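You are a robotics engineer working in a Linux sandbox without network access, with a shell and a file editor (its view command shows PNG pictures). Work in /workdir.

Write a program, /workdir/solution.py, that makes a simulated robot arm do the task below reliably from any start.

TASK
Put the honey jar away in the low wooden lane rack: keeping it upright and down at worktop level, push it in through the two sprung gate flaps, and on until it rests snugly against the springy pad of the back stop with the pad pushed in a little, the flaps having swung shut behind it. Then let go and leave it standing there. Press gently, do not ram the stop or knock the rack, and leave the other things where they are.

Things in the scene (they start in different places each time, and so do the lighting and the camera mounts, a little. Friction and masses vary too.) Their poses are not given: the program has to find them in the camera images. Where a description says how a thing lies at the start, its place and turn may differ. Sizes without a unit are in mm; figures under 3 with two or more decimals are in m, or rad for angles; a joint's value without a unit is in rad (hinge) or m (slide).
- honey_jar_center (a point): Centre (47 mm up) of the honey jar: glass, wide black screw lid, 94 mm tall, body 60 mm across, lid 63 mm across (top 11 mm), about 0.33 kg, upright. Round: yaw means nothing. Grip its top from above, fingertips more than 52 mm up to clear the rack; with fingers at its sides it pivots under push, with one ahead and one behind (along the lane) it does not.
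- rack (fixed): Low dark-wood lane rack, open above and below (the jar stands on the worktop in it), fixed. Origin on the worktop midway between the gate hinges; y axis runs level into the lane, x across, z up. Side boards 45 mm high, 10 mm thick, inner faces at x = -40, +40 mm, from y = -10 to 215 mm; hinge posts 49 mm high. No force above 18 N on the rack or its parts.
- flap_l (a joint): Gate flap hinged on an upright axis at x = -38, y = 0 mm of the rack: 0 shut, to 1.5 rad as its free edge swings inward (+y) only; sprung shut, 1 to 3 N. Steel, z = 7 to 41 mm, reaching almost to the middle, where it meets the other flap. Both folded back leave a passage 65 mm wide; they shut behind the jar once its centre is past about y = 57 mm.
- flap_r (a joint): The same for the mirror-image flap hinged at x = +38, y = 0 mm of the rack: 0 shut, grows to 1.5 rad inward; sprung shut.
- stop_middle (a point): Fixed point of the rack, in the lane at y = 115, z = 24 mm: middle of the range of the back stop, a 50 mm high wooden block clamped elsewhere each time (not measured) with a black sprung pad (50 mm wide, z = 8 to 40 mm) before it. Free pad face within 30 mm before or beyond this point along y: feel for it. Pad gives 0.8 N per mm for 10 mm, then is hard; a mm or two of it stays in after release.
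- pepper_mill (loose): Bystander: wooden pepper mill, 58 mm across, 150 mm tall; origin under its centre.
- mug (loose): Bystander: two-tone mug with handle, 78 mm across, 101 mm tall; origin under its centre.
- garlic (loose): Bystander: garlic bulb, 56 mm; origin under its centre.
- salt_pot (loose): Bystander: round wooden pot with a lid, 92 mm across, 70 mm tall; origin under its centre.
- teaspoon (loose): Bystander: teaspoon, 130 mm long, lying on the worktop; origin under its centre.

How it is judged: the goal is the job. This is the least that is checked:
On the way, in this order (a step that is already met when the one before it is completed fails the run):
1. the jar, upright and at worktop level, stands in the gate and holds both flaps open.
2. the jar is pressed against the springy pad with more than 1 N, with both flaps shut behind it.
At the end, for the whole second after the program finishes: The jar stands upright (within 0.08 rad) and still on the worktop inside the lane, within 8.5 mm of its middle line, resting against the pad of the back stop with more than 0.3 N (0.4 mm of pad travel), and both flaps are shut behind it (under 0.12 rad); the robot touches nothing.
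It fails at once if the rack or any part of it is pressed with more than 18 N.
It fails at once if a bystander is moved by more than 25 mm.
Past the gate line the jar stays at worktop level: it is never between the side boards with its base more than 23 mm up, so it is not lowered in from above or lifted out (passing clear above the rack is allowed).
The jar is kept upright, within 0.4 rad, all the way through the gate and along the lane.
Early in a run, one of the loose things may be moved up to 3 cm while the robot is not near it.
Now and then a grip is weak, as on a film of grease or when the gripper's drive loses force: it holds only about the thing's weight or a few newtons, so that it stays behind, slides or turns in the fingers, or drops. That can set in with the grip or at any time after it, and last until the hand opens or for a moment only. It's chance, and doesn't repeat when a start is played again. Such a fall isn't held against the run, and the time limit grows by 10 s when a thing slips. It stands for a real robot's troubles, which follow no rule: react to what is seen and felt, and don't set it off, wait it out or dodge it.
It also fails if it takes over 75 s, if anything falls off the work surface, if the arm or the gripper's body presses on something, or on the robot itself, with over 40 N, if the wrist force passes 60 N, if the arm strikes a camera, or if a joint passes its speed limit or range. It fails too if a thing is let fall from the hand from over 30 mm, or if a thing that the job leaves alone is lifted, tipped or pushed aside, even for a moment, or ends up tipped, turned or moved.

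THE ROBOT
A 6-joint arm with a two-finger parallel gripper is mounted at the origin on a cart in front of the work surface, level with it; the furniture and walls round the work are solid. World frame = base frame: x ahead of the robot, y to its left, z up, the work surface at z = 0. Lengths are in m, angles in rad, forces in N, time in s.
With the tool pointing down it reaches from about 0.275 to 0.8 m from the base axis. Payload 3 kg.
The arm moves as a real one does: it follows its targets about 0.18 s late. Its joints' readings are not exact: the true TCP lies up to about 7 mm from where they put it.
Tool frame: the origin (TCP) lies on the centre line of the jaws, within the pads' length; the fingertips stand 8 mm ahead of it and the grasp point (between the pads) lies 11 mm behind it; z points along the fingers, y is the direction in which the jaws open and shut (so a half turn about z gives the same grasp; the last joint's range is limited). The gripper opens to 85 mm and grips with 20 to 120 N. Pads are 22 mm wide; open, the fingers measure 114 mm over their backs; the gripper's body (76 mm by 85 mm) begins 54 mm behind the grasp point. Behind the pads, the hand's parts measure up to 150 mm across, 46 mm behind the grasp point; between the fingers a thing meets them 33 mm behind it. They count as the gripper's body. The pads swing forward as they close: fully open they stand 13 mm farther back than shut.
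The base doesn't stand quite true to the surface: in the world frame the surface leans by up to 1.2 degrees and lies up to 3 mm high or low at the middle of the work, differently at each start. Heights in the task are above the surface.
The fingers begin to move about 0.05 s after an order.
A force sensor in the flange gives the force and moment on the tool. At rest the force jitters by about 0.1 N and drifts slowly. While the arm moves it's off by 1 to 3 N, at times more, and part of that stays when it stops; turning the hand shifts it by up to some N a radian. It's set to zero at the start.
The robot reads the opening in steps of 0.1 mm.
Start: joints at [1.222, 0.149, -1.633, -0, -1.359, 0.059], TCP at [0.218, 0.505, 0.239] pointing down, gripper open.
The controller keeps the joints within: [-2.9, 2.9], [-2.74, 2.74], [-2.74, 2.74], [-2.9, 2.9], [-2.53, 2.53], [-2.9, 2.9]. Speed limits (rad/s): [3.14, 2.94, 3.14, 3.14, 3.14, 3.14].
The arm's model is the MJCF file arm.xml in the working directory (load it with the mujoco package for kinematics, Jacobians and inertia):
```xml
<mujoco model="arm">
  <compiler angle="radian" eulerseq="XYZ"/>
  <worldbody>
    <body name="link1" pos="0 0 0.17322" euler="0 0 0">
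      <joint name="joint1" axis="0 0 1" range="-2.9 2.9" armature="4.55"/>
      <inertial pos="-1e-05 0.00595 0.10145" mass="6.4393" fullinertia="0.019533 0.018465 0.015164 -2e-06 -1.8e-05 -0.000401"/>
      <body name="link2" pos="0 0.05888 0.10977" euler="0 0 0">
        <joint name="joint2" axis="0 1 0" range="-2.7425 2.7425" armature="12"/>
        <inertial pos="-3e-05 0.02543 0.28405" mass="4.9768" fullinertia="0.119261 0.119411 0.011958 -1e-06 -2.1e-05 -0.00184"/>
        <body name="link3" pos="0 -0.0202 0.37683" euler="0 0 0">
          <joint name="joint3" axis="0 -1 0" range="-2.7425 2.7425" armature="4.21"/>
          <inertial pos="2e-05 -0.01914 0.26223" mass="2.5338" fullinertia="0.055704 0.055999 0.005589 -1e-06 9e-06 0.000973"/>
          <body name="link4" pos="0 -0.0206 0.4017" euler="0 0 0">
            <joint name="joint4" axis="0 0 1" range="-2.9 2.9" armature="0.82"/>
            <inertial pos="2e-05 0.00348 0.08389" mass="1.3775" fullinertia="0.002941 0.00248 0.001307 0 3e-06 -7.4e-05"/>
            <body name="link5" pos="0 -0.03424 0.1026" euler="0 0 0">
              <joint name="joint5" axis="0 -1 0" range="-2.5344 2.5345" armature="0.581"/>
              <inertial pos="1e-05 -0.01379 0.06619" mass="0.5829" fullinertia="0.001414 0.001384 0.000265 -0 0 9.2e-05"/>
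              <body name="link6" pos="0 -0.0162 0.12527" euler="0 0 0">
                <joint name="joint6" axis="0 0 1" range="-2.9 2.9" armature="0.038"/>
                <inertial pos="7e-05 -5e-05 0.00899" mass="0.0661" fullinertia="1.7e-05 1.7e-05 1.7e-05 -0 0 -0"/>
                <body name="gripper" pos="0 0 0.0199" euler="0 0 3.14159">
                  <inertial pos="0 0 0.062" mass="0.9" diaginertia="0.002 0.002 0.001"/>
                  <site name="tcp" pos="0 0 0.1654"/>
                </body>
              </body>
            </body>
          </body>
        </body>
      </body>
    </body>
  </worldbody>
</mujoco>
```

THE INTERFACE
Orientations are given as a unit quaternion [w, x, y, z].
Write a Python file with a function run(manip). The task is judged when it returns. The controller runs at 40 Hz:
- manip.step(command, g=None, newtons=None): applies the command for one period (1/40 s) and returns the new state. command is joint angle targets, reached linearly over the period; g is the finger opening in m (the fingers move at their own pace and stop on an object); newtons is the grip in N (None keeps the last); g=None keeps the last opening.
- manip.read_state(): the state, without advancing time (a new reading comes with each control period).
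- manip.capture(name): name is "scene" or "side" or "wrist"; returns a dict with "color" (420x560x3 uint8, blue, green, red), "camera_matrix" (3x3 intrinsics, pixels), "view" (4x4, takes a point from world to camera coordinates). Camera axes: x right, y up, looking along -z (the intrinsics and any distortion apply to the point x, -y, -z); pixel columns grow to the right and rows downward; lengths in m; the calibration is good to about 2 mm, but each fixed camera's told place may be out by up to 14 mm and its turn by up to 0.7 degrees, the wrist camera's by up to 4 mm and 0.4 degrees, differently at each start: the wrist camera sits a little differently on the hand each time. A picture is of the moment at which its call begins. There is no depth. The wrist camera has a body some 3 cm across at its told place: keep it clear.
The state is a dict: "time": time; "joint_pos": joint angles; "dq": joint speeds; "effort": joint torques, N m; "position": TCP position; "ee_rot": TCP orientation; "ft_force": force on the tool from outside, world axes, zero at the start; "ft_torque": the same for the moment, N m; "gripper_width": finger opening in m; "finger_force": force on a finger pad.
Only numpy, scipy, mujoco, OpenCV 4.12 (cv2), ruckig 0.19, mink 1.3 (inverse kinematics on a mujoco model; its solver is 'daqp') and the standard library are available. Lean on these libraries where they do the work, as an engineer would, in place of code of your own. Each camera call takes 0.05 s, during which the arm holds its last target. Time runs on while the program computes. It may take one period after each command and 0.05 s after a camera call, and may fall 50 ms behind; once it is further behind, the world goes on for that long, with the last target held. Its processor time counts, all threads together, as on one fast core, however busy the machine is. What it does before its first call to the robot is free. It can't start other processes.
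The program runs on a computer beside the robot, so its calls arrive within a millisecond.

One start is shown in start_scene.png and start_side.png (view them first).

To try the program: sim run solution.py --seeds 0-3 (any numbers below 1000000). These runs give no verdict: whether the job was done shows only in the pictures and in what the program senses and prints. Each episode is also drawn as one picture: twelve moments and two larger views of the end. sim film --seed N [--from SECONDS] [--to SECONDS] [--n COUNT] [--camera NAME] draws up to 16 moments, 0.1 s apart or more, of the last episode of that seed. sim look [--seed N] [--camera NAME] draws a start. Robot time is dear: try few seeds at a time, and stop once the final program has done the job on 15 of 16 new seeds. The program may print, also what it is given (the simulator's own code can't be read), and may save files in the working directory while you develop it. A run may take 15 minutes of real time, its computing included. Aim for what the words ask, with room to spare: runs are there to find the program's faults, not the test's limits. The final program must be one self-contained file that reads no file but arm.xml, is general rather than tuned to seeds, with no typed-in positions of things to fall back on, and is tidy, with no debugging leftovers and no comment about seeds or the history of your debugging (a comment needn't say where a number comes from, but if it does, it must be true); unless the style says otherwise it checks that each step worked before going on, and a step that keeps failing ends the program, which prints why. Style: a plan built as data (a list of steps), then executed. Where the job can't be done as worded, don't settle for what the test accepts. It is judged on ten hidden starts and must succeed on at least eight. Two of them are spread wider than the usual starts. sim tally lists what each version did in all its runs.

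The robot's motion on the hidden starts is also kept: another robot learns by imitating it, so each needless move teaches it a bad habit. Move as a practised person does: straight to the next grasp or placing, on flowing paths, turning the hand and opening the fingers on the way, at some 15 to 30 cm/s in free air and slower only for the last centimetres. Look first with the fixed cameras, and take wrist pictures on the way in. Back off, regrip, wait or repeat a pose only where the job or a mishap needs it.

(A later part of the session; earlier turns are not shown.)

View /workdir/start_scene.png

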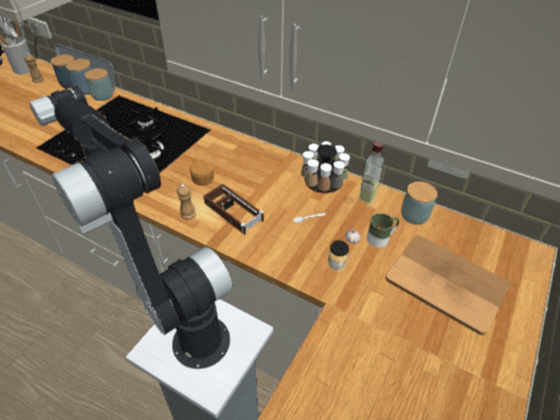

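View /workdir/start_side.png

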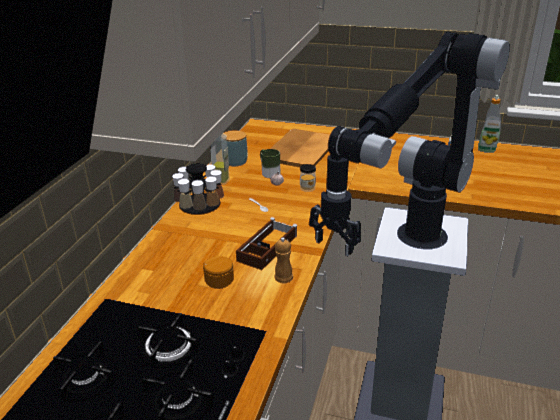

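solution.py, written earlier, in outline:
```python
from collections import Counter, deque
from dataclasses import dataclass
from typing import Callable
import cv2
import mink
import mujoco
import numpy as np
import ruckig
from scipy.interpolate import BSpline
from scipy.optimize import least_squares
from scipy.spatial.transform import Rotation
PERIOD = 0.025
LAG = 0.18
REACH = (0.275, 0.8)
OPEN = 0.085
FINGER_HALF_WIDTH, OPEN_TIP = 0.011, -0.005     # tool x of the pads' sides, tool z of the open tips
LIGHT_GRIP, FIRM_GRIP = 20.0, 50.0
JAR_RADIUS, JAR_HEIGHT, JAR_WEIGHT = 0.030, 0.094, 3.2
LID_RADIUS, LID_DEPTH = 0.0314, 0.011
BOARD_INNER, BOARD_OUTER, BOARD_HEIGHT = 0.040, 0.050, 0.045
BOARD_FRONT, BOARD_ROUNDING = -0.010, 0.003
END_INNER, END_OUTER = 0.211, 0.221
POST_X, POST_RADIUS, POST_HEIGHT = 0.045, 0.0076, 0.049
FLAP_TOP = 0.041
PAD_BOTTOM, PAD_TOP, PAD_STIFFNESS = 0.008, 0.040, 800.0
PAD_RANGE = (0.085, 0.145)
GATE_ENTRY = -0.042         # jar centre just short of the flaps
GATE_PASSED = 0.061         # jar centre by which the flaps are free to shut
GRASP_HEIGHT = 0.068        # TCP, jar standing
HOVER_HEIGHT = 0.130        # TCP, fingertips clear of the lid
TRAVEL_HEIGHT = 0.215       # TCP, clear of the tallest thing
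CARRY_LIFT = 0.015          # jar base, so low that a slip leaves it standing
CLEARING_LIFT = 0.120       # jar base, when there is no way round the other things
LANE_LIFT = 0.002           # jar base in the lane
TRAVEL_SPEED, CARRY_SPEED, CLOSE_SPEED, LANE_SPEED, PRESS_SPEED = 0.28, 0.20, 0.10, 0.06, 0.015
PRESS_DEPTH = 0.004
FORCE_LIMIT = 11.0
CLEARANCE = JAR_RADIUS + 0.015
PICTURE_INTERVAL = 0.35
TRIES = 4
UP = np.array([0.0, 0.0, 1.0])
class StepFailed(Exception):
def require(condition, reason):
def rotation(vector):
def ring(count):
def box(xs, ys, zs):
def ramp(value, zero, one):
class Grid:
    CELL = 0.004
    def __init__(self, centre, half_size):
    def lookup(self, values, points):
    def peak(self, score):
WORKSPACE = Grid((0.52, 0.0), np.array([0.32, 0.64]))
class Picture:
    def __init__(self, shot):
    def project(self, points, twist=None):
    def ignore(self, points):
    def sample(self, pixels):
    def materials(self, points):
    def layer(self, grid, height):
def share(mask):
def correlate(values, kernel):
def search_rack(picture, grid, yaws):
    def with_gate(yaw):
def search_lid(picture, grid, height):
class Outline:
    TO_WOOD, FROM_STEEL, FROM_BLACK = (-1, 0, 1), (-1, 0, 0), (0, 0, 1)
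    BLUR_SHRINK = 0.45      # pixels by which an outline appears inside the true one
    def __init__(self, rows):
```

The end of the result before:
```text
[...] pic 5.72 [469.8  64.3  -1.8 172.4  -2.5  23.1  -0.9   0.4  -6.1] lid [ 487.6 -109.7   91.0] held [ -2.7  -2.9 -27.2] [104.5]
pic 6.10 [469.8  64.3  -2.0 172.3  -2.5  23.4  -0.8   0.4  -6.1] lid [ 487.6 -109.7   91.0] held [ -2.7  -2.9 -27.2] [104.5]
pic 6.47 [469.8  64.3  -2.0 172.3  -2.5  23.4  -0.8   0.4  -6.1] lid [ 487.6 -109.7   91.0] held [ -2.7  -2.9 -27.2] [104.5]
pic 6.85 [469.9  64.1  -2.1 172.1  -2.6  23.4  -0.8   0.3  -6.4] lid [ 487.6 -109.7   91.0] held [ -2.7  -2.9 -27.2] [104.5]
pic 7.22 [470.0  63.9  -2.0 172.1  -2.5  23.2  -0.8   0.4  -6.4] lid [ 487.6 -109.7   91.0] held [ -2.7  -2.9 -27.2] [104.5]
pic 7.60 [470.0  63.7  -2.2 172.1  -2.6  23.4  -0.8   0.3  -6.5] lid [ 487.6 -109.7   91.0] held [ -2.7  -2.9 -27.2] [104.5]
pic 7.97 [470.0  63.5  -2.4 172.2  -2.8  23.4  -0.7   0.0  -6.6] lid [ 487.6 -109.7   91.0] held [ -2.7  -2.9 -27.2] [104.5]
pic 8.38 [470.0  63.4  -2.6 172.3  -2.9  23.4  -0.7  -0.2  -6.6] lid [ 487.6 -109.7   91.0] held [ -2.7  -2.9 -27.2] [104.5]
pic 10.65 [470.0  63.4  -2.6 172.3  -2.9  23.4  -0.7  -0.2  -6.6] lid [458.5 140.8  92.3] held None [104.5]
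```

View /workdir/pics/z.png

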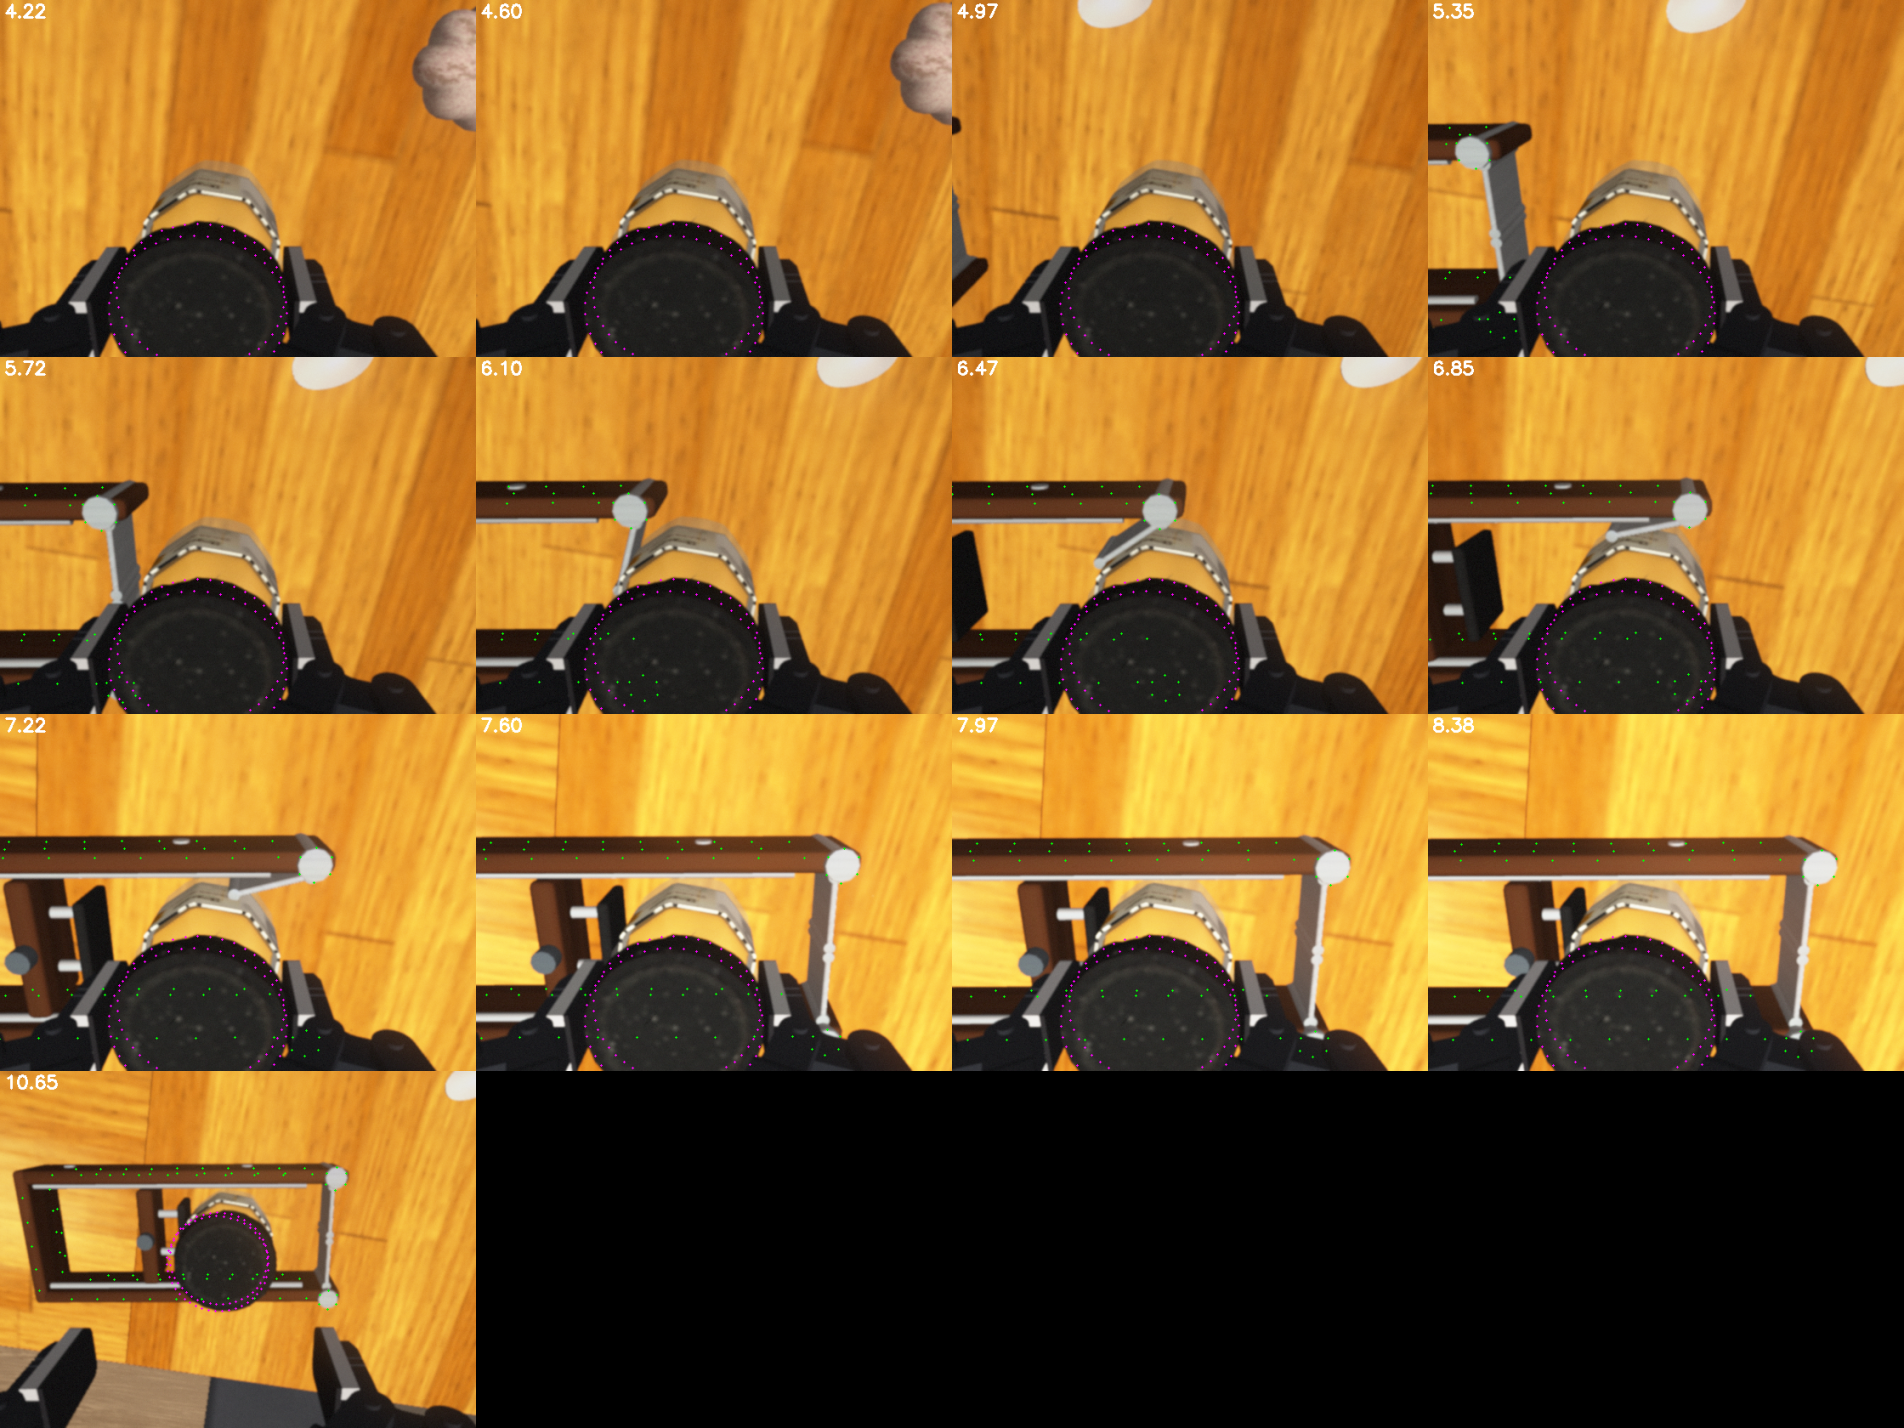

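```bash
cd /workdir; cat > dev/pad.py <<'E'
import sys,pickle,cv2,numpy as np
sys.path.insert(0,"/workdir");import solution as S
log,pics=pickle.load(open("data/run_%s.pkl"%sys.argv[1],"rb"))
W=[p for p in pics if p["cam"]=="wrist"];ims=[]
pad=np.median(log[-1]["pads"]);print(np.round(np.array(log[-1]["pads"])*1e3,1))
for p in W[:3]+W[-3:]:
    t=p["state"]["time"];n=next((l for l in log if l["time"]>t+.06),log[-1]);P=S.Picture(p)
    v,_,k=S.RACK_OUTLINE.fit(P,S.Rack.place,n["rack"],np.diag(np.r_[[.002]*3,[.002]*3,[1e-4]*3]**2),(12,6,3));P.twist=v[6:];A,o,_=S.Rack.place(v)
    y,x=np.meshgrid(pad+np.arange(.04,-.02,-.0001),np.arange(.04,-.01,-.0001))
    uv=P.project(np.dstack([x,y,0*x+.04])@A.T+o).astype(np.float32);im=cv2.remap(p["color"],uv,None,cv2.INTER_CUBIC)
    im=(255*(im/255.)**.6).astype(np.uint8)
    for d in range(0,600,50): cv2.line(im,(d,130),(d,150),(0,255,0) if d==400 else (255,0,0),1)
    ims.append(im);print(t,k,(v[:3]*1e3).round(1),((P.eye-o)@A*1e3).round())
cv2.imwrite("pics/z.png",np.vstack([np.hstack(ims[:3]),np.hstack(ims[3:])]))
E
python dev/pad.py 91041
```

View /workdir/pics/z.png

```text
[104.5 104.5 104.5]
1.525 60 [473.   64.3  -0.9] [ 70. 235. 354.]
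1.9 94 [473.1  64.1  -2. ] [ 82. 129. 352.]
2.275 89 [472.1  64.2  -1.8] [ 77.  24. 348.]
7.975 36 [470.1  63.6  -2.1] [ 86.  57. 206.]
8.375 33 [470.1  63.7  -1.9] [ 86.  62. 206.]
10.65 80 [470.8  63.8  -1.7] [ 80.  62. 309.]
```

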